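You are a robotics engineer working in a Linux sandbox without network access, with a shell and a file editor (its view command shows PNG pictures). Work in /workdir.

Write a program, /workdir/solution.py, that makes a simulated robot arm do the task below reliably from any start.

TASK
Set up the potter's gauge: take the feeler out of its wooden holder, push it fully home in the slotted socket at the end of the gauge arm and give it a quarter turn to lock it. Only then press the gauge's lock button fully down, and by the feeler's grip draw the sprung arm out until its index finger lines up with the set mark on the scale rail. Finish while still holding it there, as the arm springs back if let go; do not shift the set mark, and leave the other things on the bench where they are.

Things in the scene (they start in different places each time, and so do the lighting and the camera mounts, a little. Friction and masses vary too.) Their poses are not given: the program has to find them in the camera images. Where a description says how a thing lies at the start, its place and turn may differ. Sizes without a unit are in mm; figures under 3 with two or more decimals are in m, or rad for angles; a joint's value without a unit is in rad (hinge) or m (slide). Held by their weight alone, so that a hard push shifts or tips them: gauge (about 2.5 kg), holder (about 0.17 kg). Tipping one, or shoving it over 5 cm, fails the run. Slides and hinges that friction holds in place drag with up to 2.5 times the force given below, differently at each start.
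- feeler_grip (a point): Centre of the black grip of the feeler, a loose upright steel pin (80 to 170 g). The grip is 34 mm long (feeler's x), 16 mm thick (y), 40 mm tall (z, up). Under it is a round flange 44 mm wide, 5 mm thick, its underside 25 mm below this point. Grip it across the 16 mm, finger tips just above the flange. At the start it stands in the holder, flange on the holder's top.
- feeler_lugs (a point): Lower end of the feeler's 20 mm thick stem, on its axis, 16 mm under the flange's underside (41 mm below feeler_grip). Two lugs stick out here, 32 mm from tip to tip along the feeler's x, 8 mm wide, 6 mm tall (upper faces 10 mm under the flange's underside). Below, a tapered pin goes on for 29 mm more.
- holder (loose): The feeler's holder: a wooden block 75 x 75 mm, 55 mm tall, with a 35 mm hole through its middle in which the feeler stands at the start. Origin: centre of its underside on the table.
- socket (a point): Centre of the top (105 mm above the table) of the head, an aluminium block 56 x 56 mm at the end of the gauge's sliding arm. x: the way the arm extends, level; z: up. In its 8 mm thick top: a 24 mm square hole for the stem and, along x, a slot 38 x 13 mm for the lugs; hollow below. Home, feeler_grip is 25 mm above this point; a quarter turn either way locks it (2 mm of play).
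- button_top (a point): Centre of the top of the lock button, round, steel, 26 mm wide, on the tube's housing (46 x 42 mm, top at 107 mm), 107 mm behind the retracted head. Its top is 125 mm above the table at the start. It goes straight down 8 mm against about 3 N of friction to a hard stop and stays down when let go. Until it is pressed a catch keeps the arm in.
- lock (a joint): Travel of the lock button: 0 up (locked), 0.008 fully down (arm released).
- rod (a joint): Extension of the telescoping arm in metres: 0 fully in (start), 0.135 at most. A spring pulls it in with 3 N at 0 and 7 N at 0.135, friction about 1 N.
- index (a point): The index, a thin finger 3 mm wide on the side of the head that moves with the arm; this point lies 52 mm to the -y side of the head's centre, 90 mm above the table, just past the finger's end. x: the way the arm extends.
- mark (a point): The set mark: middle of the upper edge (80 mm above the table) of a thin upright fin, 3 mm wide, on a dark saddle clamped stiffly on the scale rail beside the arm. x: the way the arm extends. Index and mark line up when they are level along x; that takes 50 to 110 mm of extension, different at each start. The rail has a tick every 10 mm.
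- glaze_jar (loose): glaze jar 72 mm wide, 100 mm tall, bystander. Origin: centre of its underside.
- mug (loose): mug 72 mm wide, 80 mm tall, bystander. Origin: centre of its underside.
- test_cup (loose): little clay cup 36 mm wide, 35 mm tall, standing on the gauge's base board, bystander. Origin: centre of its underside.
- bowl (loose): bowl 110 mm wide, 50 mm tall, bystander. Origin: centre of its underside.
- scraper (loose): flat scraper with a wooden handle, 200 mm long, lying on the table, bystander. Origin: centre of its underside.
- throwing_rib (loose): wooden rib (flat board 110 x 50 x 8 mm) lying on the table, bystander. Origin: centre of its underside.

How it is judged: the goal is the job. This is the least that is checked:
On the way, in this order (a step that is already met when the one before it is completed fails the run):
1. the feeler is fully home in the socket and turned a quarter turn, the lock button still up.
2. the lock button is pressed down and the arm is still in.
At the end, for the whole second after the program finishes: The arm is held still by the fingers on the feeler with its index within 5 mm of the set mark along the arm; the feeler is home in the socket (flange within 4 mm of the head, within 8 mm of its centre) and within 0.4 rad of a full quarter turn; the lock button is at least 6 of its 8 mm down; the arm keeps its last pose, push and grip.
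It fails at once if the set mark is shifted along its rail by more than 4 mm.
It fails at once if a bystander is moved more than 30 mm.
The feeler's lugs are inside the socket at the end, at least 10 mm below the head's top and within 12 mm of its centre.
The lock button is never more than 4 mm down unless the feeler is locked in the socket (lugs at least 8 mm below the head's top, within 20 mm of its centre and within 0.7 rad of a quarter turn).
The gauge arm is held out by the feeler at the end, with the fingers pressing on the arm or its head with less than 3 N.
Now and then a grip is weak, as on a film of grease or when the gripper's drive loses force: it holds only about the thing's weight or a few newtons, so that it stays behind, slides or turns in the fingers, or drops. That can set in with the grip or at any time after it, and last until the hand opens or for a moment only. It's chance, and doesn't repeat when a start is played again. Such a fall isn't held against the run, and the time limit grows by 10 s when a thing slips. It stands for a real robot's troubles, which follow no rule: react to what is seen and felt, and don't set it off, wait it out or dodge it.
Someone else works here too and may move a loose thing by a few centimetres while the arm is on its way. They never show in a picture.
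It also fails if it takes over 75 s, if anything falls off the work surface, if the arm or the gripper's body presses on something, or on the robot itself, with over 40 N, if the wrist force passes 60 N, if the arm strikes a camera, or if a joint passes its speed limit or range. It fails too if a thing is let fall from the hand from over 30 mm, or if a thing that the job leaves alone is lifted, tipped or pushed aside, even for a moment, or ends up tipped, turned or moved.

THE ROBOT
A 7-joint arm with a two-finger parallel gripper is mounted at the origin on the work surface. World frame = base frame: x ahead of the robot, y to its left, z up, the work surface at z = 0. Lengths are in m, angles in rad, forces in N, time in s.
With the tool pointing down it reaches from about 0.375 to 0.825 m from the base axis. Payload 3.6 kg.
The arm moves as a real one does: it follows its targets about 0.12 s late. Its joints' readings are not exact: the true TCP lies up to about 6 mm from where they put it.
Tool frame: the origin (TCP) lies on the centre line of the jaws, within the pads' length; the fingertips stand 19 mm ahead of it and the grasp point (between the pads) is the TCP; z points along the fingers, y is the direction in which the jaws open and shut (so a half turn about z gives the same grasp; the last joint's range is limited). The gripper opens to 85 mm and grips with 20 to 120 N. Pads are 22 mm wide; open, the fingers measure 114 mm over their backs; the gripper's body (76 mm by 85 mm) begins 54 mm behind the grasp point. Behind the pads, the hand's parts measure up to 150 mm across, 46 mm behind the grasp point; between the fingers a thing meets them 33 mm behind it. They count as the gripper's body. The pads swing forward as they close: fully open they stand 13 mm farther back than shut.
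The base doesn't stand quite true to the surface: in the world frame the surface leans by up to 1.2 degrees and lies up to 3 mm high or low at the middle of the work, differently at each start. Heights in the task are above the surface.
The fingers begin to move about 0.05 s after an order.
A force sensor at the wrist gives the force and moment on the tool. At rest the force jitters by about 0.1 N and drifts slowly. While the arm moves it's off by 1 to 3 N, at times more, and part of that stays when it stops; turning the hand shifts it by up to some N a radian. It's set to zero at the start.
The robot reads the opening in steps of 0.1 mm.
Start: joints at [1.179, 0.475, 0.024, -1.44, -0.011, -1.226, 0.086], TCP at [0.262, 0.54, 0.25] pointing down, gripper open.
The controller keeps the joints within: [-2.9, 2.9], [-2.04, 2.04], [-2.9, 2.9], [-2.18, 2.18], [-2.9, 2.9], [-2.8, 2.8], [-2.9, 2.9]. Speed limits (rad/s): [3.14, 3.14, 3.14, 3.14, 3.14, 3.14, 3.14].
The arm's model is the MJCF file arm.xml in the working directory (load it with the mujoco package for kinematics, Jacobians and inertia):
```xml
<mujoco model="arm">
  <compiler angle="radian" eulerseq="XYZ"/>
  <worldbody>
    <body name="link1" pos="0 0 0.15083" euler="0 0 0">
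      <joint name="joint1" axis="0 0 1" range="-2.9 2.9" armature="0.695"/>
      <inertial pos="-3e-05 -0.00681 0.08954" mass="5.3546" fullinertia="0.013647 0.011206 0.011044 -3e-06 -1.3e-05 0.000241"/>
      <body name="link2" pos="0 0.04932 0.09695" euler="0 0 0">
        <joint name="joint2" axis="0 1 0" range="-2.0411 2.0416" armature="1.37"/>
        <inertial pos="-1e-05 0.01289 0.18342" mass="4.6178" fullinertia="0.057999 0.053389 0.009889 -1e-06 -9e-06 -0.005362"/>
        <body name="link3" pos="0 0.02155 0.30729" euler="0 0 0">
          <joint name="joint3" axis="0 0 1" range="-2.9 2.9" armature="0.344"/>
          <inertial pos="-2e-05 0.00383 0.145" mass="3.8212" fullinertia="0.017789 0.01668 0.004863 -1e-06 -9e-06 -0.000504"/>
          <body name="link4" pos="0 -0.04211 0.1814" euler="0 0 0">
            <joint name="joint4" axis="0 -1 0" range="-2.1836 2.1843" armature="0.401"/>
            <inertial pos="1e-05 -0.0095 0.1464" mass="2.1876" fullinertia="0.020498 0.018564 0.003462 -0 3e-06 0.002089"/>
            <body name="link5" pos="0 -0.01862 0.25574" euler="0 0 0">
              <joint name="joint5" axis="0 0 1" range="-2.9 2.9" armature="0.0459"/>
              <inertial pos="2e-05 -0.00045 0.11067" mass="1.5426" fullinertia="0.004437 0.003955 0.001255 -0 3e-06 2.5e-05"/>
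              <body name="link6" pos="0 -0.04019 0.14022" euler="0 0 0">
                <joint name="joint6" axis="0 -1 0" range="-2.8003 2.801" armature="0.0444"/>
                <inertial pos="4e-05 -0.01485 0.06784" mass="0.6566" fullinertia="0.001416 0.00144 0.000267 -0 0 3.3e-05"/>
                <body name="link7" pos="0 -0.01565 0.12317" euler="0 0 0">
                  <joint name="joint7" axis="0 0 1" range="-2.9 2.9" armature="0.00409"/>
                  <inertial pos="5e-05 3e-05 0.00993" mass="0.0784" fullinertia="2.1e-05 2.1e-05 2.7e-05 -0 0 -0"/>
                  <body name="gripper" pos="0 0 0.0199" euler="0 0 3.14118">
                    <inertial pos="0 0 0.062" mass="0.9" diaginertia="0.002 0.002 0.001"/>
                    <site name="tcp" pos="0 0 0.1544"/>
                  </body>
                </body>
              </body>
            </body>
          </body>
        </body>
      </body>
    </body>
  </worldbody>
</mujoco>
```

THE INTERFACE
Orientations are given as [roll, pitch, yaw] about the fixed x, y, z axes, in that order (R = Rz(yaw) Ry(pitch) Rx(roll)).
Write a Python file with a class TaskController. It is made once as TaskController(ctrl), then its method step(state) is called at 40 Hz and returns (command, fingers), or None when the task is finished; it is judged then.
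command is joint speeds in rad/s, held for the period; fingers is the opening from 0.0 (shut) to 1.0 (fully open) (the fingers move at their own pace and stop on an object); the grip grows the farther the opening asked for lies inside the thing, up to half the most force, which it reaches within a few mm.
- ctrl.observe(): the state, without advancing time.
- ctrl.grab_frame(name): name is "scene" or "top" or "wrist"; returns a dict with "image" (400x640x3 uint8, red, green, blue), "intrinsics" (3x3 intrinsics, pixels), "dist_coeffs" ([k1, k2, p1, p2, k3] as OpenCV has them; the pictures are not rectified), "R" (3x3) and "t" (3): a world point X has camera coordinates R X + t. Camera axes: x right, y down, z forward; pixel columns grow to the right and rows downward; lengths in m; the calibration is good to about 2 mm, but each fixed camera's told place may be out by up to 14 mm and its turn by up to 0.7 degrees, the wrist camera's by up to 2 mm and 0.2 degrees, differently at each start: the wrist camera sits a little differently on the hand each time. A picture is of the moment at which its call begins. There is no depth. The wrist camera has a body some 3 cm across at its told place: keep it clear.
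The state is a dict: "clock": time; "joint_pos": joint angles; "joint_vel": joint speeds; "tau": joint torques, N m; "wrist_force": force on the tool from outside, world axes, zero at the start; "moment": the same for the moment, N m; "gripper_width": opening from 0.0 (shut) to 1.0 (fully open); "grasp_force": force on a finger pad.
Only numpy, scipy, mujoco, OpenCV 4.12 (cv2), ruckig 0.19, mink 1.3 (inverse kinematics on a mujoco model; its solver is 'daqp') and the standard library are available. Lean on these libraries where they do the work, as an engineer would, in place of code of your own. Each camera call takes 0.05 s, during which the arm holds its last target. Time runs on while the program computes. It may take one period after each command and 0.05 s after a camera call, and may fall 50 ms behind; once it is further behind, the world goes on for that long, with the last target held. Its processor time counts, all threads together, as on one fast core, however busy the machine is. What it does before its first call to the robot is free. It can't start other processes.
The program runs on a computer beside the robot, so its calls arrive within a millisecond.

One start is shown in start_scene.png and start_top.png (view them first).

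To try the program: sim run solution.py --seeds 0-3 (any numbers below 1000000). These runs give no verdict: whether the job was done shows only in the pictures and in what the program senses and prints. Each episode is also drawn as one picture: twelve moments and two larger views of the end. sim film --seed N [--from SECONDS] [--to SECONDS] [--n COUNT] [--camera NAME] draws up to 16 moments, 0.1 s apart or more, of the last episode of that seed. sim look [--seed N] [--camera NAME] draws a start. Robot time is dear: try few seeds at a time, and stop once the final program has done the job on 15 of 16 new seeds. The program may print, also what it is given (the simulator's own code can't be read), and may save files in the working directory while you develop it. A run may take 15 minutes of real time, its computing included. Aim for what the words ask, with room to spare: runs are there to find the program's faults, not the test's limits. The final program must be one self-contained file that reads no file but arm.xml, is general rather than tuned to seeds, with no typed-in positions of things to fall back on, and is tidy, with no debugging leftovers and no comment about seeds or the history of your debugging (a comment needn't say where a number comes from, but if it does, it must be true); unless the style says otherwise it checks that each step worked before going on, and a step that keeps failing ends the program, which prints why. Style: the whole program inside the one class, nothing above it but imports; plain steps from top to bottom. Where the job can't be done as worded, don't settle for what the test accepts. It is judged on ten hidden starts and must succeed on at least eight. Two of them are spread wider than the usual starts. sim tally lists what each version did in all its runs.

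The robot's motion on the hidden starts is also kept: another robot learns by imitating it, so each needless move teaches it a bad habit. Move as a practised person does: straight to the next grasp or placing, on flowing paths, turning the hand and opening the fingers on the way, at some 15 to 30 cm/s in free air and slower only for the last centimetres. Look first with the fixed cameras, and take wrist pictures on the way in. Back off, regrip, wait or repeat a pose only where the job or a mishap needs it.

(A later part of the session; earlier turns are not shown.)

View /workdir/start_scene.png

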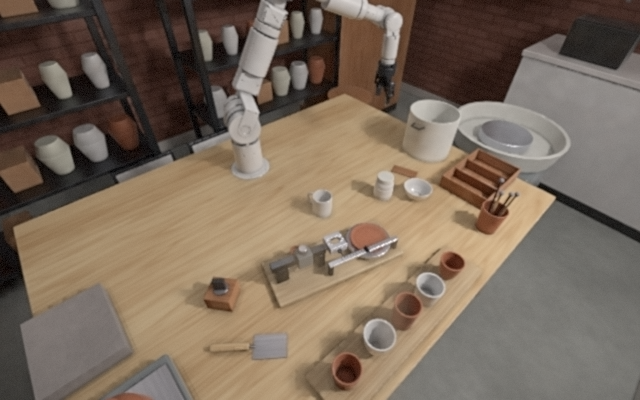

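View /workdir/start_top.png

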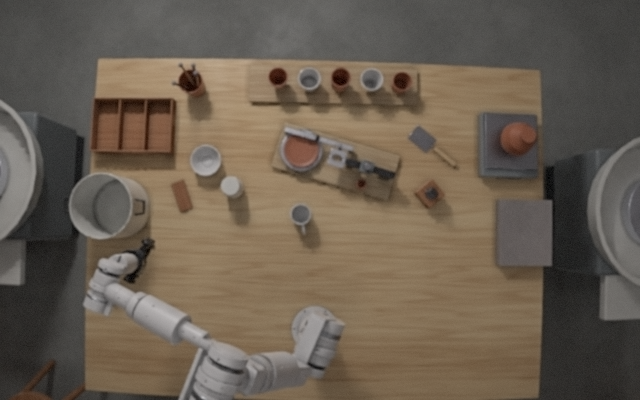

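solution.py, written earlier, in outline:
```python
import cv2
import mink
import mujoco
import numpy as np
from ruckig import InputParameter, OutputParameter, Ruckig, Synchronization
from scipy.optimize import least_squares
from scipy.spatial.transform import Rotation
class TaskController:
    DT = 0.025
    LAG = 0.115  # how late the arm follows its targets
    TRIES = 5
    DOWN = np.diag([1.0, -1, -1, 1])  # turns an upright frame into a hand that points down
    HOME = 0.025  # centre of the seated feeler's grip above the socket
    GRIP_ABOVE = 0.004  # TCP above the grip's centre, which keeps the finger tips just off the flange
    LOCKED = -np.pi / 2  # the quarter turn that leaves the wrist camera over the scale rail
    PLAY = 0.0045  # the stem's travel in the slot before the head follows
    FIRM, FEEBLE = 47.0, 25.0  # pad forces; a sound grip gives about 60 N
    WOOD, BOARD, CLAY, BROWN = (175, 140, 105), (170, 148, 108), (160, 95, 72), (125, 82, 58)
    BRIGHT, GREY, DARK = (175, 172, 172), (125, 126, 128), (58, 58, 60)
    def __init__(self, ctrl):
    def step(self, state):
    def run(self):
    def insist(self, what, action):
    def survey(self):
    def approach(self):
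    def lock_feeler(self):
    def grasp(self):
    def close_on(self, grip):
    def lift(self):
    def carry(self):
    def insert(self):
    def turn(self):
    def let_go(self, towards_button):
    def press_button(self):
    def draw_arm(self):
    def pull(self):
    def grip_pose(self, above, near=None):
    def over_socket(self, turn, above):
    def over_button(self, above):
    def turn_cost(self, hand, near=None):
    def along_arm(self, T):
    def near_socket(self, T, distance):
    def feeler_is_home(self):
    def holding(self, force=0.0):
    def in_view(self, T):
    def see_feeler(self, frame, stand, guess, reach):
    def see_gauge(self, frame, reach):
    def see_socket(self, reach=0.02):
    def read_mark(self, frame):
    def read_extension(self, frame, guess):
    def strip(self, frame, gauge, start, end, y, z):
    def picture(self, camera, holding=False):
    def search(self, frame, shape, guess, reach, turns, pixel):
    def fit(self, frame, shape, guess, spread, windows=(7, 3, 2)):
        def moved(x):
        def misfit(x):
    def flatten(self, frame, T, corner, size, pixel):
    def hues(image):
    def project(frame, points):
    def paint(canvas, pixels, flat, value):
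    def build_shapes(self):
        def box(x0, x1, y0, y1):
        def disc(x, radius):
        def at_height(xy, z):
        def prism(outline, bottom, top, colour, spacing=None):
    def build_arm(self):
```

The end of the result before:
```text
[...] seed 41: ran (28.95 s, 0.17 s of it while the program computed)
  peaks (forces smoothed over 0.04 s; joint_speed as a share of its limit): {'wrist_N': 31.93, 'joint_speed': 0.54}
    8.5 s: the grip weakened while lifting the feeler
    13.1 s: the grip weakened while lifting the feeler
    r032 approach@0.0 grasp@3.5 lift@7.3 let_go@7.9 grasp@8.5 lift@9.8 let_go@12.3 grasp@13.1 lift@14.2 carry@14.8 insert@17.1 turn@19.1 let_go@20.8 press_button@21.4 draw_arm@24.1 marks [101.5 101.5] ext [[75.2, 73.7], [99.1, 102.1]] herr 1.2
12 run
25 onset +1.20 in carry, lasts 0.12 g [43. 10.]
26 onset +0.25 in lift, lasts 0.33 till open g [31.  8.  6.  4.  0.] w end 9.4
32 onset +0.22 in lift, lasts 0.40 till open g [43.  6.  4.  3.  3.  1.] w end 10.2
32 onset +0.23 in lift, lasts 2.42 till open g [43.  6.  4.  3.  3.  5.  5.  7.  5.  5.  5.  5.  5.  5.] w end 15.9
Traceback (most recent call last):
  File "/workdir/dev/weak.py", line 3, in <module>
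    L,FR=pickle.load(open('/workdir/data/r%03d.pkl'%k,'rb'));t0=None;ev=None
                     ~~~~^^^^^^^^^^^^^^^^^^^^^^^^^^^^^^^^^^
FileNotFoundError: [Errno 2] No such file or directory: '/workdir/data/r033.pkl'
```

```bash
cd /workdir; sim film --seed 40 --from 10.9 --to 13.7 --n 16 --camera wrist; for i in 24 26 31 32 23; do echo == $i; python dev/show.py $i | head -17| cut -c1-110; done; python dev/show.py 24 18.5 23 4; python dev/show.py 31 >/dev/null
```

View /tmp/z.png

```text
picture: /workdir/pics/part_2_40.png
== 24
0.00 top [ 263.2  539.3  250.1 -179.9    0.    64.1]
      search 9 0.76 [545.1  47.3 105.    0.    0.   96. ] in hand 
      search 9 0.81 [540.8  46.4 105.    0.    0.   93. ] in hand 
      search 3 0.73 [ 548. -248.   80.    0.    0.   45.] in hand 
      search 3 0.72 [ 546.6 -252.2   80.     0.     0.    90. ] in hand 
3.61 wrist [ 528.8 -220.8  183.8 -180.     0.    88.7]
      search 3 0.67 [ 554.6 -248.4   80.     0.     0.    75. ] in hand 
      fit 2 0.72 [ 554.3 -248.1   83.8   -9.3    3.4   77.3] in hand [ -26.6  -26.1 -100.    -9.3    3.4  -11.
3.98 wrist [ 543.9 -250.8  170.3 -179.7   -0.1   87.1]
      search 3 0.79 [ 556.2 -248.5   83.8    0.     0.    62.3] in hand 
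      fit 2 0.96 [ 557.1 -249.8   79.2   -1.5    1.    51.8] in hand [  1.5 -13.6 -91.1  -1.9   0.9 -35.4]
4.63 wrist [ 553.4 -250.9  171.9 -179.5    0.1   56.4]
      search 3 0.85 [ 555.8 -251.3   79.2    0.     0.    51.8] in hand 
      fit 2 0.96 [ 557.3 -250.4   80.6   -0.7    0.1   51.4] in hand [  2.7  -3.7 -91.2  -1.2  -0.1  -5. ]
8.38 wrist [547.5 -63.3 230.  179.9  -0.   77.5]
      search 9 0.53 [550.6  56.  105.    0.    0.   96. ] in hand 
      fit 9 0.80 [551.2  57.9 100.3  -0.7   0.1  93.1] in hand 
== 26
0.00 top [ 261.8  538.6  248.6 -179.8    0.2   64. ]
      search 9 0.76 [537.9   5.2 105.    0.    0.   96. ] in hand 
      search 9 0.82 [543.    7.2 105.    0.    0.  100.5] in hand 
      search 3 0.79 [ 400. -428.   80.    0.    0.   45.] in hand 
      search 3 0.84 [ 397.2 -433.7   80.     0.     0.     0. ] in hand 
4.18 wrist [ 405.1 -397.6  183.7  179.9   -0.1    1.9]
      search 3 0.87 [ 393.2 -463.7   80.     0.     0.    30. ] in hand 
      fit 2 0.60 [ 394.2 -463.    84.    -4.1    0.1   33. ] in hand [-13.2 -64.9 -99.8  -4.    0.1  31.1]
4.93 wrist [ 395.4 -452.   147.1 -179.8    0.2   23.3]
      search 3 0.85 [ 394.2 -463.    84.     0.     0.     3. ] in hand 
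      fit 2 0.94 [ 394.5 -462.8   79.1   -0.1    0.1   -2.4] in hand [ -4.9  -9.8 -68.   -0.1  -0.1 -25.7]
5.61 wrist [ 394.  -463.7  186.6 -179.9    0.1   19. ]
      search 3 0.89 [ 392.5 -462.8   79.1    0.     0.    -2.4] in hand 
      fit 2 0.92 [ 394.6 -462.3   80.8    0.1    0.    -4.3] in hand [   1.3    0.9 -105.9    0.1   -0.1  -23.
8.76 wrist [ 392.6 -461.3  132.7 -179.8    0.3   -4.4]
      search 3 0.84 [ 394.8 -462.3   80.8    0.     0.    -4.3] in hand 
      fit 2 0.98 [ 395.3 -462.6   80.1    0.4    0.1   -4.2] in hand [  3.1  -1.3 -52.6   0.1  -0.3   0.2]
== 31
0.00 top [ 261.8  539.2  247.9 -179.9    0.4   64.1]
      search 9 0.81 [593.6  89.2 105.    0.    0.   96. ] in hand 
      search 9 0.80 [593.8  91.  105.    0.    0.   96. ] in hand 
      search 3 0.80 [ 500. -408.   80.    0.    0.   90.] in hand 
      search 3 0.79 [ 500. -414.   80.    0.    0.   15.] in hand 
4.12 wrist [ 492.6 -378.3  183.7  179.9   -0.1   16.6]
      search 3 0.82 [ 491.4 -420.5   80.     0.     0.   -60. ] in hand 
      fit 2 0.70 [ 489.5 -420.4   80.8   -5.5    0.4  -52. ] in hand [ -15.2  -39.3 -103.    -5.5    0.6  -68.
5.05 wrist [ 493.8 -417.8  145.1  179.9   -0.1  -29.9]
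      search 3 0.81 [ 487.8 -421.5   80.8    0.     0.   -37. ] in hand 
      fit 2 0.96 [ 488.4 -421.5   82.3   -0.9    0.5  -24.5] in hand [ -2.9  -5.8 -62.8  -0.8   0.6   5.3]
5.78 wrist [ 490.2 -419.6  189.4  180.     0.   -44.7]
      search 3 0.83 [ 487.6 -423.3   82.3    0.     0.   -39.5] in hand 
      fit 2 0.97 [ 489.2 -423.1   85.6   -0.2    0.1  -24.2] in hand [   1.8   -3.1 -103.8   -0.2    0.    20.
10.28 wrist [ 569.2  -19.2  230.5 -179.9    0.    70.3]
      search 9 0.64 [589.2  84.2 105.    0.    0.   96. ] in hand 
      fit 9 0.92 [588.7  85.3  96.9   0.2   0.7  96.2] in hand 
== 32
0.00 top [ 262.3  537.3  246.6 -180.     0.6   64.1]
      search 9 0.80 [543.5 123.3 105.    0.    0.  104. ] in hand 
      search 9 0.83 [538.5 122.8 105.    0.    0.  102.5] in hand 
      search 3 0.85 [ 364. -244.   80.    0.    0.   45.] in hand 
      search 3 0.81 [ 362.6 -248.2   80.     0.     0.    15. ] in hand 
3.48 wrist [ 371.  -210.4  184.1  179.9   -0.1   17.3]
      search 3 0.85 [ 374.1 -259.7   80.     0.     0.    75. ] in hand 
      fit 2 0.65 [ 375.4 -259.6   86.1   -1.9   -0.    70.9] in hand [-10.7 -48.  -98.1  -1.7  -0.1  53.6]
4.30 wrist [ 371.8 -253.5  149.8 -180.     0.    48.4]
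      search 3 0.90 [ 375.9 -258.    86.1    0.     0.    10.9] in hand 
      fit 2 0.95 [ 375.5 -257.8   85.7   -1.5    0.1   12.2] in hand [ -0.7  -5.6 -64.1  -1.5   0.1 -36.2]
5.38 wrist [ 374.4 -256.8  209.6 -180.     0.    35.8]
      search 3 0.89 [ 375.9 -259.7   85.7    0.     0.    -2.8] in hand 
      fit 2 0.93 [ 375.6 -258.5   87.6   -1.1   -1.8   12.8] in hand [   0.1   -2.1 -122.    -1.1   -1.8  -23.
8.53 wrist [ 376.  -255.1  139.  -179.7    0.1   13. ]
      search 3 0.86 [ 373.2 -248.8   87.6    0.     0.    -2.2] in hand 
      fit 2 0.92 [ 372.1 -247.6   85.8   -0.5    0.1   14.1] in hand [ -2.    8.  -53.2  -0.8  -0.    1.1]
== 23
0.00 top [ 257.4  539.7  248.6 -179.8    0.3   64.3]
      search 9 0.80 [502.  -47.2 105.    0.    0.   80. ] in hand 
      search 9 0.80 [502.5 -50.5 105.    0.    0.   81.5] in hand 
      search 3 0.63 [472. 400.  80.   0.   0.   0.] in hand 
      search 3 0.64 [470. 400.  80.   0.   0.  30.] in hand 
1.06 wrist [ 356.4  475.4  216.9 -180.     0.1   48.5]
      search 3 0.72 [477.  403.8  80.    0.    0.  -45. ] in hand 
      fit 2 0.85 [479.2 401.4  76.8  -0.9  -0.1 -43.3] in hand [  26.2 -141.  -139.9   -0.7   -0.1  -91.8]
2.21 wrist [467.4 408.  139.7 179.8   0.1 -33. ]
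      search 3 0.87 [477.5 397.5  76.8   0.    0.  -43.3] in hand 
      fit 2 0.97 [478.5 397.2  74.2  -0.7   0.4 -43.5] in hand [ 15.3  -2.8 -65.5  -0.5   0.3 -10.6]
5.81 wrist [496.5  63.7 229.3 180.    0.  -84.5]
      search 9 0.56 [500.3 -53.3 105.    0.    0.   78.5] in hand 
      fit 9 0.89 [504.1 -56.  100.1   1.2   0.3  80.7] in hand 
6.53 wrist [507.  -53.3 208.1 179.   -0.2 -98.6]
      search 9 0.48 [504.3 -56.4 100.1   1.2   0.3  80.7] in hand 
      fit 9 0.91 [504.4 -52.5  99.2   1.    0.1  80.6] in hand 
18.51 draw_arm/pull  [548.8  76.9 130.5] e [-0.9 19.8  0.3] yaw 0.05 F [ 0.7 -5.7  9.9] Mz -0.09 w 15.3 g 61 cpu 1
18.61 draw_arm/pull  [548.3  87.  130.4] e [-0.9 19.7  0.5] yaw 0.05 F [ 2.5 -6.2  7.4] Mz -0.11 w 15.3 g 61 cpu 0
18.71 draw_arm/pull  [547.8  97.3 130.3] e [-0.8 19.3  0.6] yaw 0.05 F [ 2.  -5.8  5.4] Mz -0.10 w 15.3 g 60 cpu 0
18.81 draw_arm/pull  [547.3 107.9 130.2] e [-0.7 18.7  0.7] yaw 0.05 F [ 1.4 -7.   3.4] Mz -0.11 w 15.3 g 60 cpu 0
18.91 draw_arm/pull  [546.8 118.5 130.1] e [-0.7 18.1  0.8] yaw 0.04 F [ 1.7 -7.3  1.3] Mz -0.11 w 15.3 g 60 cpu 0
19.01 draw_arm/pull  [546.3 129.1 130. ] e [-0.6 17.4  0.9] yaw 0.04 F [ 3.2 -7.3  0.4] Mz -0.10 w 15.3 g 60 cpu 0
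19.16 draw_arm/pull  [544.8 142.8 129.9] e [ 0.4 11.7  1. ] yaw 0.05 F [ 1.9 -5.5 -1.4] Mz -0.10 w 15.3 g 60 cpu 0
19.26 draw_arm/pull  [544.1 149.2 129.8] e [0.6 8.7 1.1] yaw 0.05 F [ 0.6 -6.9  0.1] Mz -0.09 w 15.3 g 60 cpu 0
19.36 draw_arm/pull  [543.7 153.9 129.8] e [0.9 4.3 1.1] yaw 0.05 F [ 1.2 -6.3  0.1] Mz -0.10 w 15.3 g 60 cpu 0
19.46 draw_arm/pull  [543.5 155.5 129.8] e [1.1 2.7 1.1] yaw 0.05 F [ 1.6 -6.  -0.8] Mz -0.11 w 15.3 g 60 cpu 1
19.56 draw_arm/pull  [543.4 155.9 129.8] e [1.1 2.4 1.1] yaw 0.05 F [ 1.5 -6.1 -1.4] Mz -0.10 w 15.3 g 60 cpu 25
19.71 draw_arm/pull  [543.3 156.5 129.8] e [1.1 2.9 1.1] yaw 0.05 F [ 1. -6. -2.] Mz -0.10 w 15.3 g 59 cpu 1
19.81 draw_arm/pull  [543.3 157.1 129.8] e [1.1 4.3 1.1] yaw 0.05 F [ 1.2 -6.5 -2. ] Mz -0.10 w 15.3 g 59 cpu 0
19.91 draw_arm/pull  [543.1 158.8 129.8] e [1.2 2.9 1.1] yaw 0.05 F [ 0.5 -6.5 -1.7] Mz -0.09 w 15.3 g 59 cpu 0
20.01 draw_arm/pull  [543.  159.8 129.8] e [1.2 2.  1.1] yaw 0.05 F [ 0.2 -6.6 -1.7] Mz -0.09 w 15.3 g 59 cpu 0
20.11 draw_arm/pull  [543.  160.4 129.8] e [1.2 1.3 1. ] yaw 0.05 F [-0.  -6.4 -1.8] Mz -0.11 w 15.3 g 59 cpu 20
20.26 draw_arm/pull  [543.1 160.8 129.9] e [1.2 1.9 1. ] yaw 0.05 F [-0.1 -6.3 -2. ] Mz -0.09 w 15.3 g 59 cpu 0
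20.36 draw_arm/pull  [543.  161.3 129.9] e [1.1 2.4 0.9] yaw 0.05 F [-0.  -6.6 -2.4] Mz -0.12 w 15.3 g 59 cpu 0
20.46 draw_arm/pull  [543.1 162.5 129.9] e [1.  1.3 0.9] yaw 0.05 F [-0.  -5.8 -2.4] Mz -0.10 w 15.3 g 59 cpu 1
20.61 draw_arm/pull  [543.1 162.9 130. ] e [1.  0.7 0.9] yaw 0.05 F [-0.2 -6.1 -2.5] Mz -0.10 w 15.3 g 59 cpu 0
20.71 draw_arm/pull  [543.1 162.9 130. ] e [ 1.  -0.8  0.9] yaw 0.05 F [-0.4 -6.2 -2.5] Mz -0.09 w 15.3 g 59 cpu 0
20.81 draw_arm/pull  [543.1 162.9 130. ] e [ 1.1 -2.2  0.9] yaw 0.05 F [-0.1 -6.2 -2.4] Mz -0.11 w 15.3 g 59 cpu 0
20.91 draw_arm/pull  [543.2 162.8 129.9] e [ 1.  -2.1  0.9] yaw 0.05 F [-0.3 -5.  -1.8] Mz -0.11 w 15.3 g 59 cpu 0
21.01 draw_arm/pull  [543.2 162.8 129.9] e [ 1.  -2.   0.9] yaw 0.05 F [-0.4 -4.7 -1.5] Mz -0.11 w 15.3 g 60 cpu 0
21.11 draw_arm/pull  [543.2 162.7 129.9] e [ 1. -2.  1.] yaw 0.05 F [-0.6 -4.8 -1. ] Mz -0.11 w 15.3 g 60 cpu 0
21.21 draw_arm/pull  [543.2 162.7 129.8] e [ 1. -2.  1.] yaw 0.05 F [-1.  -4.7 -0.7] Mz -0.10 w 15.3 g 60 cpu 0
21.31 draw_arm/pull  [543.3 162.5 129.8] e [ 0.9 -1.8  1. ] yaw 0.05 F [-1.3 -4.8 -0.4] Mz -0.09 w 15.3 g 60 cpu 0
21.41 draw_arm/pull  [543.3 162.3 129.8] e [ 0.8 -1.5  1. ] yaw 0.05 F [-1.6 -5.1 -0.4] Mz -0.09 w 15.3 g 60 cpu 1
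21.56 draw_arm       [543.4 162.  129.8] e [ 0.9 -2.   1. ] yaw 0.05 F [-2.2 -5.  -0.5] Mz -0.09 w 15.3 g 60 cpu 0
21.66 draw_arm       [543.5 161.6 129.8] e [ 1.2 -5.9  1. ] yaw 0.05 F [-2.5 -4.6 -0.5] Mz -0.09 w 15.3 g 60 cpu 0
21.76 draw_arm       [543.8 159.7 129.7] e [  1.2 -11.6   1.1] yaw 0.05 F [-4.7 -4.1  3.3] Mz -0.09 w 15.3 g 60 cpu 0
21.86 draw_arm       [544.2 154.3 129.8] e [  0.8 -14.2   1. ] yaw 0.05 F [-6.2 -3.7  3.6] Mz -0.08 w 15.3 g 60 cpu 1
21.96 draw_arm       [544.6 146.3 129.9] e [  0.5 -14.2   0.9] yaw 0.05 F [-5.5 -3.5  3.3] Mz -0.06 w 15.3 g 60 cpu 0
22.06 draw_arm       [545.  138.2 130. ] e [  0.3 -14.1   0.8] yaw 0.05 F [-4.  -3.6  2.4] Mz -0.07 w 15.3 g 60 cpu 1
22.16 draw_arm       [545.3 130.1 130.1] e [  0.3 -14.    0.7] yaw 0.05 F [-3.4 -3.2  0.8] Mz -0.08 w 15.3 g 60 cpu 0
22.26 draw_arm       [545.8 122.3 130.7] e [  0.2 -14.1   0.2] yaw 0.05 F [-3.  -2.8 -1.9] Mz -0.10 w 15.3 g 60 cpu 1
22.36 draw_arm       [546.7 115.  131.8] e [ -0.4 -14.9  -1. ] yaw 0.05 F [-2.8 -2.5 -2.5] Mz -0.08 w 15.3 g 60 cpu 0
22.46 draw_arm       [547.2 108.3 132.2] e [ -0.6 -16.1  -1.4] yaw 0.05 F [-2.3 -2.9 -4.4] Mz -0.09 w 15.3 g 59 cpu 1
22.56 draw_arm       [547.6 100.1 132.3] e [ -0.6 -15.9  -1.5] yaw 0.05 F [-1.7 -2.1 -5.2] Mz -0.10 w 15.3 g 59 cpu 0
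22.66 draw_arm       [548.   91.5 132.4] e [ -0.7 -15.3  -1.6] yaw 0.05 F [-0.6 -0.9 -5. ] Mz -0.09 w 15.3 g 59 cpu 0
22.76 draw_arm       [548.5  82.1 132.5] e [ -0.7 -14.   -1.7] yaw 0.05 F [-0.6 -1.6 -3.7] Mz -0.08 w 15.3 g 59 cpu 1
22.86 draw_arm       [548.8  73.1 132.5] e [ -0.7 -12.8  -1.7] yaw 0.05 F [-0.6 -1.2 -1.9] Mz -0.09 w 15.3 g 60 cpu 0
22.96 draw_arm       [549.2  64.8 132.5] e [ -0.8 -10.3  -1.6] yaw 0.05 F [-0.6  0.  -0.6] Mz -0.07 w 15.3 g 60 cpu 0
```

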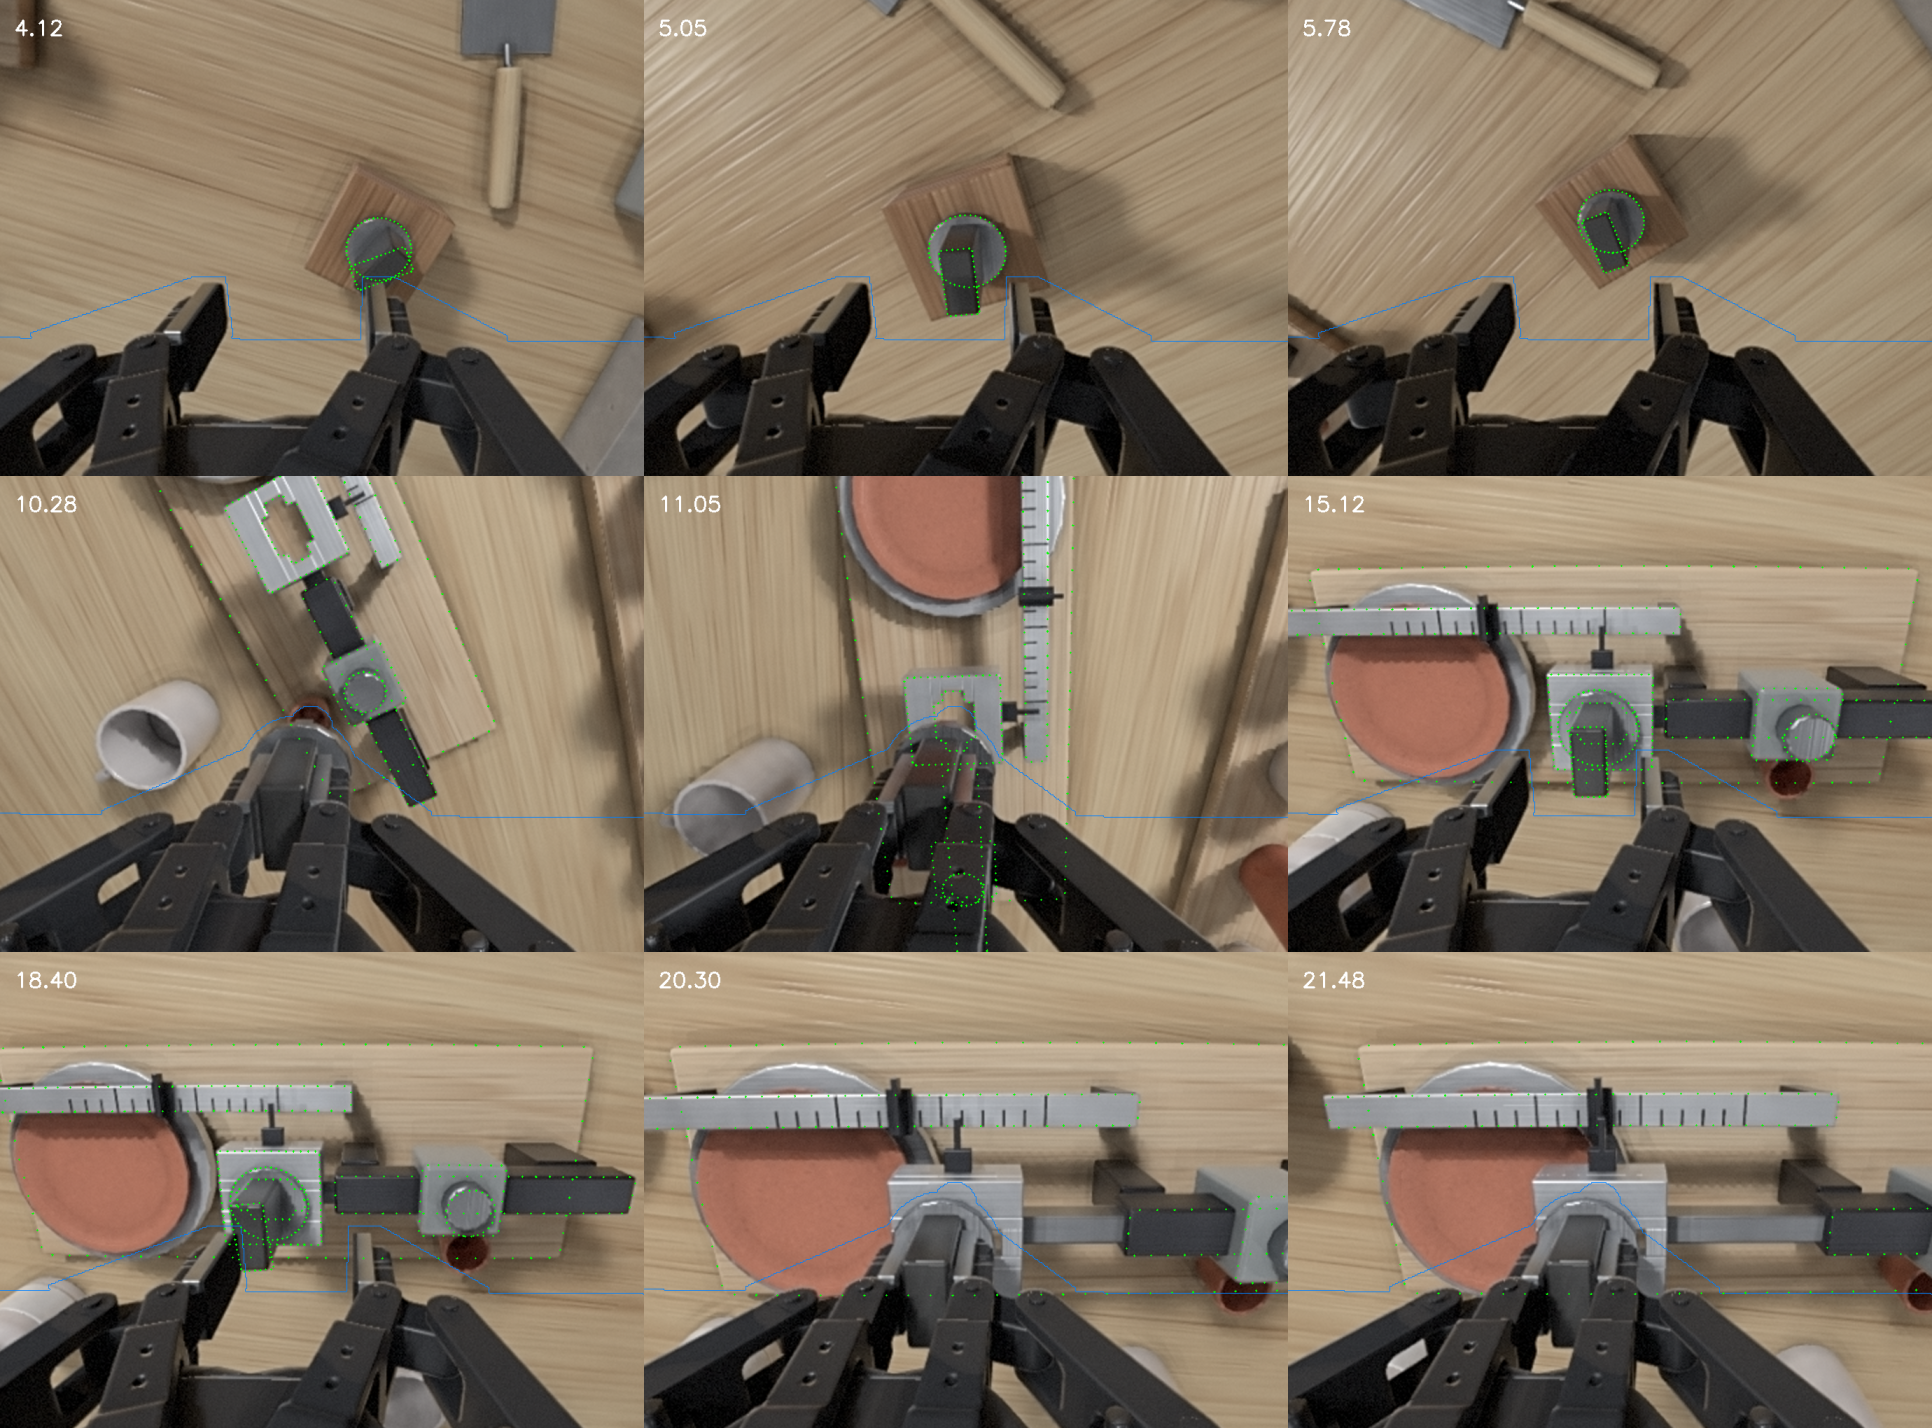

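View /workdir/pics/part_2_40.png

```bash
cd /workdir; cat > dev/sock.py <<'E'
import sys,pickle,numpy as np
np.set_printoptions(precision=1,suppress=True,linewidth=220)
from scipy.spatial.transform import Rotation
show=lambda T:np.r_[T[:3,3]*1000,Rotation.from_matrix(T[:3,:3]).as_euler('xyz',degrees=True)]
for k in range(int(sys.argv[1]),int(sys.argv[2])+1):
    L,FR=pickle.load(open('/workdir/data/r%03d.pkl'%k,'rb'))
    for f in FR:
        F=f['fits']
        if f['cam']=='wrist' and len(F)==4: print(k,'%.1f'%f['clock'],'g %.2f %.2f f %.2f %.2f'%tuple(x[3][0] for x in F),'rough',show(np.linalg.inv(F[1][3][1])@F[2][3][1])[[0,1,5]],show(np.linalg.inv(F[1][3][1])@F[3][3][1]))
E
python dev/sock.py 9 13; python dev/sock.py 22 32; python dev/summ.py 32 32
```

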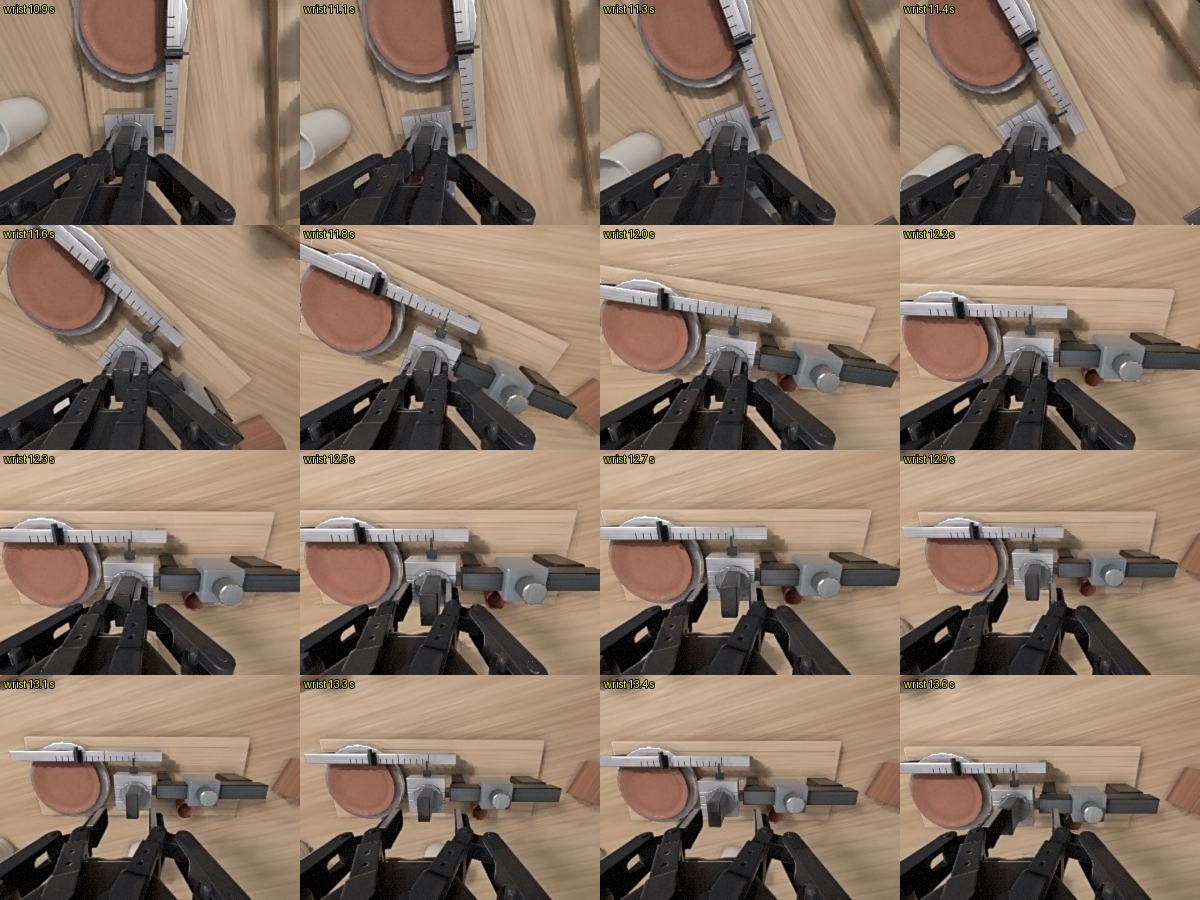

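```text
9 10.9 g 0.83 0.76 f 0.70 0.86 rough [ 0.  0. 75.] [ 1.8 -1.  30.2 -0.  -0.7 90.2]
9 14.1 g 0.85 0.77 f 0.67 0.78 rough [ -2.  -0. -90.] [  0.7   0.1  28.7  -0.   -2.4 -89.6]
10 12.8 g 0.78 0.72 f 0.67 0.72 rough [  2.   0. -90.] [  3.   -1.7  27.5   0.1   1.1 -90.4]
10 16.1 g 0.80 0.68 f 0.65 0.60 rough [ -2.   0. -75.] [  2.1  -0.2  24.7   0.4   0.  -79.6]
11 10.6 g 0.82 0.75 f 0.68 0.83 rough [ 0. -0. 75.] [ 0.1 -0.8 29.4 -0.2 -0.  89.2]
11 14.0 g 0.83 0.77 f 0.67 0.52 rough [-2.  2. 75.] [-1.   1.8 25.3  0.3  0.1 80.8]
11 17.1 g 0.83 0.72 f 0.67 0.48 rough [ 0.  0. 75.] [ 0.4 -1.8 26.8  1.  -0.  80.2]
12 10.5 g 0.80 0.74 f 0.69 0.74 rough [  0.   0. -90.] [ -2.3   1.1  26.3   0.9   2.3 -88.9]
12 13.8 g 0.81 0.74 f 0.69 0.81 rough [ -2.   2. -75.] [ -2.3   1.6  25.3   0.5   2.2 -88.9]
12 16.9 g 0.79 0.68 f 0.70 0.45 rough [ -0.   0. -75.] [ -2.8  -2.5  30.4  -0.9   2.5 -73. ]
13 12.0 g 0.78 0.73 f 0.67 0.75 rough [ 0.  0. 75.] [-0.2 -2.2 28.8  0.8 -0.1 90.1]
13 15.6 g 0.79 0.71 f 0.66 0.71 rough [-2.  0. 75.] [-1.6 -2.3 29.2  2.1 -0.4 89.4]
22 12.0 g 0.83 0.70 f 0.67 0.84 rough [  2.   0. -90.] [  3.2   0.9  23.   -0.1  -0.  -90.8]
22 15.3 g 0.84 0.72 f 0.64 0.62 rough [ -2.   0. -75.] [  1.    1.7  22.    0.1   0.  -78.6]
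23 11.1 g 0.79 0.74 f 0.65 0.80 rough [ -0.   2. -90.] [ -0.6  -1.   29.6  -0.    0.1 -90.2]
23 14.4 g 0.80 0.76 f 0.64 0.62 rough [ -2.  -0. -90.] [ -2.2  -0.1  28.8   0.1  -0.1 -84.6]
24 13.4 g 0.77 0.73 f 0.69 0.80 rough [  2.   0. -75.] [ -0.3  -1.8  27.3   0.6   0.2 -89.3]
24 16.8 g 0.79 0.72 f 0.65 0.64 rough [ -4.   0. -75.] [ -2.5   1.1  23.3  -5.3   3.4 -80.8]
24 23.8 g 0.77 0.72 f 0.69 0.34 rough [  0.   2. -45.] [  0.6   4.4  20.1  -0.1   0.2 -45.9]
25 12.4 g 0.79 0.72 f 0.69 0.82 rough [ 0.  0. 75.] [-0.6 -2.2 29.7 -0.  -0.4 90.2]
25 15.7 g 0.82 0.71 f 0.70 0.79 rough [-2.  2. 75.] [-1.3 -1.8 29.4  0.   0.  89.7]
26 17.6 g 0.80 0.72 f 0.67 0.77 rough [  2.   2. -90.] [  0.5   2.3  27.3   0.1  -0.6 -89.7]
26 21.2 g 0.85 0.66 f 0.59 0.46 rough [ -4.   0. -75.] [ -2.2  -0.3  28.2  -0.    0.1 -84.5]
27 13.1 g 0.80 0.72 f 0.72 0.71 rough [  0.   0. -90.] [ -0.7  -0.4  29.    0.9   0.1 -89.1]
27 16.3 g 0.81 0.73 f 0.71 0.65 rough [-4.  0. 75.] [-0.9  0.5 24.8 -0.3 -2.2 87.8]
28 10.2 g 0.80 0.72 f 0.72 0.79 rough [  0.   0. -90.] [ -2.5  -0.3  28.7   0.2   0.4 -90.3]
28 13.4 g 0.80 0.73 f 0.71 0.76 rough [ -2.   2. -90.] [ -3.1   1.1  26.2  -1.3   0.1 -90.4]
29 10.5 g 0.83 0.65 f 0.70 0.62 rough [  0.  -0. -90.] [ -0.7   1.4  26.8   0.    0.4 -90.2]
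29 13.9 g 0.83 0.68 f 0.69 0.60 rough [ -2.   0. -75.] [ -1.6   0.   27.3  -0.2   1.4 -89.6]
30 12.7 g 0.80 0.82 f 0.69 0.83 rough [ 0. -0. 75.] [ 1.4  0.  28.4 -0.7 -0.  90. ]
30 15.9 g 0.83 0.81 f 0.66 0.75 rough [-2. -0. 75.] [-0.9 -1.2 30.7 -0.4 -0.  85.8]
31 15.1 g 0.77 0.79 f 0.66 0.83 rough [  0.   0. -90.] [  0.6  -0.5  29.2   0.3  -0.  -89.5]
31 18.4 g 0.79 0.85 f 0.65 0.69 rough [ -2.   0. -75.] [ -0.6   0.7  26.8   0.   -0.6 -84.7]
32 21.4 g 0.82 0.78 f 0.70 0.86 rough [ 2.  2. 75.] [ 1.7 -0.1 28.8  0.7 -0.2 89.7]
32 24.9 g 0.84 0.75 f 0.65 0.63 rough [ -2.   0. -75.] [  0.9   1.4  25.3   0.    0.1 -82.8]
== r 32
    0.0 approach         z 184.2 w 55.0-85.0 g 0-0 Fxy 3.0 Fz -2.1..1.8
    3.5 grasp            z 209.5 w 55.0-55.0 g 0-0 Fxy 1.9 Fz -1.9..1.0
    5.4 grasp/close_on   z 91.9 w 15.2-55.0 g 0-60 Fxy 3.3 Fz -0.9..10.8
    7.3 lift             z 125.0 w 14.3-15.9 g 1-61 Fxy 2.3 Fz -1.3..12.5
    7.9 let_go           z 136.7 w 2.2-45.0 g 0-17 Fxy 8.2 Fz -2.2..33.5
    8.5 grasp/close_on   z 89.6 w 15.3-55.0 g 0-60 Fxy 2.6 Fz -0.2..10.2
    9.8 lift             z 116.5 w 15.3-15.9 g 2-60 Fxy 2.4 Fz 0.0..10.1
   10.7 lift/touch       z 88.9 w 15.7-15.9 g 3-6 Fxy 1.0 Fz -0.2..0.9
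   12.3 let_go           z 133.4 w 15.9-45.0 g 0-5 Fxy 1.1 Fz -1.7..0.3
   13.1 grasp/close_on   z 89.8 w 15.3-55.0 g 0-60 Fxy 1.6 Fz -0.6..9.8
   14.2 lift             z 147.0 w 15.3-15.3 g 58-60 Fxy 1.5 Fz -3.4..10.9
   14.8 carry            z 207.7 w 15.2-15.3 g 58-58 Fxy 2.9 Fz -2.9..0.6
   17.1 insert/touch     z 133.3 w 15.2-15.3 g 58-60 Fxy 1.7 Fz -0.8..3.3
   19.1 turn             z 133.3 w 15.3-15.3 g 59-61 Fxy 2.6 Fz 2.3..18.1
   20.8 let_go           z 178.1 w 15.3-45.0 g 0-59 Fxy 1.6 Fz 0.1..2.3
   21.4 press_button     z 185.6 w 0.0-45.0 g 0-0 Fxy 3.5 Fz -0.5..2.1
   22.3 press_button/touch z 137.1 w 0.0-0.0 g 0-6 Fxy 2.7 Fz -1.0..10.5
   23.7 press_button     z 141.5 w 0.0-0.0 g 0-11 Fxy 5.3 Fz -2.5..21.3
   24.1 draw_arm         z 188.3 w 0.0-45.0 g 0-0 Fxy 2.0 Fz -2.3..1.3
   24.9 draw_arm/close_on z 132.7 w 15.3-45.0 g 0-60 Fxy 1.1 Fz -0.4..2.6
   26.0 draw_arm/pull    z 131.2 w 15.3-15.3 g 59-61 Fxy 8.3 Fz -3.2..15.3
   27.6                  z 131.2 w 15.3-15.3 g 59-59 Fxy 7.4 Fz -2.7..-2.7
```

```bash
cd /workdir; cat > dev/ext.py <<'E'
import sys,pickle,numpy as np,cv2
sys.path.insert(0,'/workdir')
from solution import TaskController as C, Rotation
np.set_printoptions(precision=1,suppress=True,linewidth=220)
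v=C.__new__(C);v.build_shapes()
show=lambda T:np.r_[T[:3,3]*1000,Rotation.from_matrix(T[:3,:3]).as_euler('xyz',degrees=True)]
L,FR=pickle.load(open('/workdir/data/r024.pkl','rb'));ims=[]
for f in FR:
    F=f['fits']
    if len(F)==1 and len(F[0][1])==6:
        v.gauge=F[0][2];print('%.2f'%f['clock'],'%.2f'%F[0][3][0],show(np.linalg.inv(F[0][2])@F[0][3][1]),'hand %.1f'%(v.along_arm(f['hand'])*1000),v.read_extension(f,v.along_arm(f['hand'])-.005))
        im=cv2.resize(f['image'][...,::-1],None,fx=3,fy=3,interpolation=cv2.INTER_CUBIC)
        for u in C.project(f,C.place(F[0][3][1],np.vstack([p['points'] for p in F[0][1]]))): cv2.circle(im,tuple(int(a) for a in (u*3+1)*16),18,(0,255,0),-1,shift=4)
        ims.append(im[280:720,200:1500])
cv2.imwrite('/tmp/z.png',cv2.vconcat(ims[1:5]))
E
python dev/ext.py
```

View /tmp/z.png

```text
19.03 0.81 [-1.4 -0.1  0.8  0.2 -0.1 -0. ] hand 76.3 0.07126967875501786
19.56 0.87 [ 2.5  1.3  0.6  0.2 -0.3  0.2] hand 100.5 0.09196579783053611
20.11 0.86 [ 3.   1.3  1.8  0.3 -0.7  0.3] hand 105.0 0.09450308101464767
20.53 0.78 [ 1.   1.4  0.9  0.2 -0.5  0.2] hand 107.4 0.09988951545012306
21.43 0.80 [-1.9  1.5  0.2  0.1 -0.4  0.2] hand 106.8 0.10280747149675976
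26.03 0.82 [ 0.   0.1 -0.6  0.1 -0.1  0. ] hand 76.1 0.06911414636744263
26.56 0.85 [ 0.7  0.6 -0.8  0.1 -0.3  0.1] hand 102.6 0.09505686226990742
26.73 0.84 [-0.9  0.3  0.3  0.3 -0.7  0.1] hand 103.0 0.09700514277376254
```

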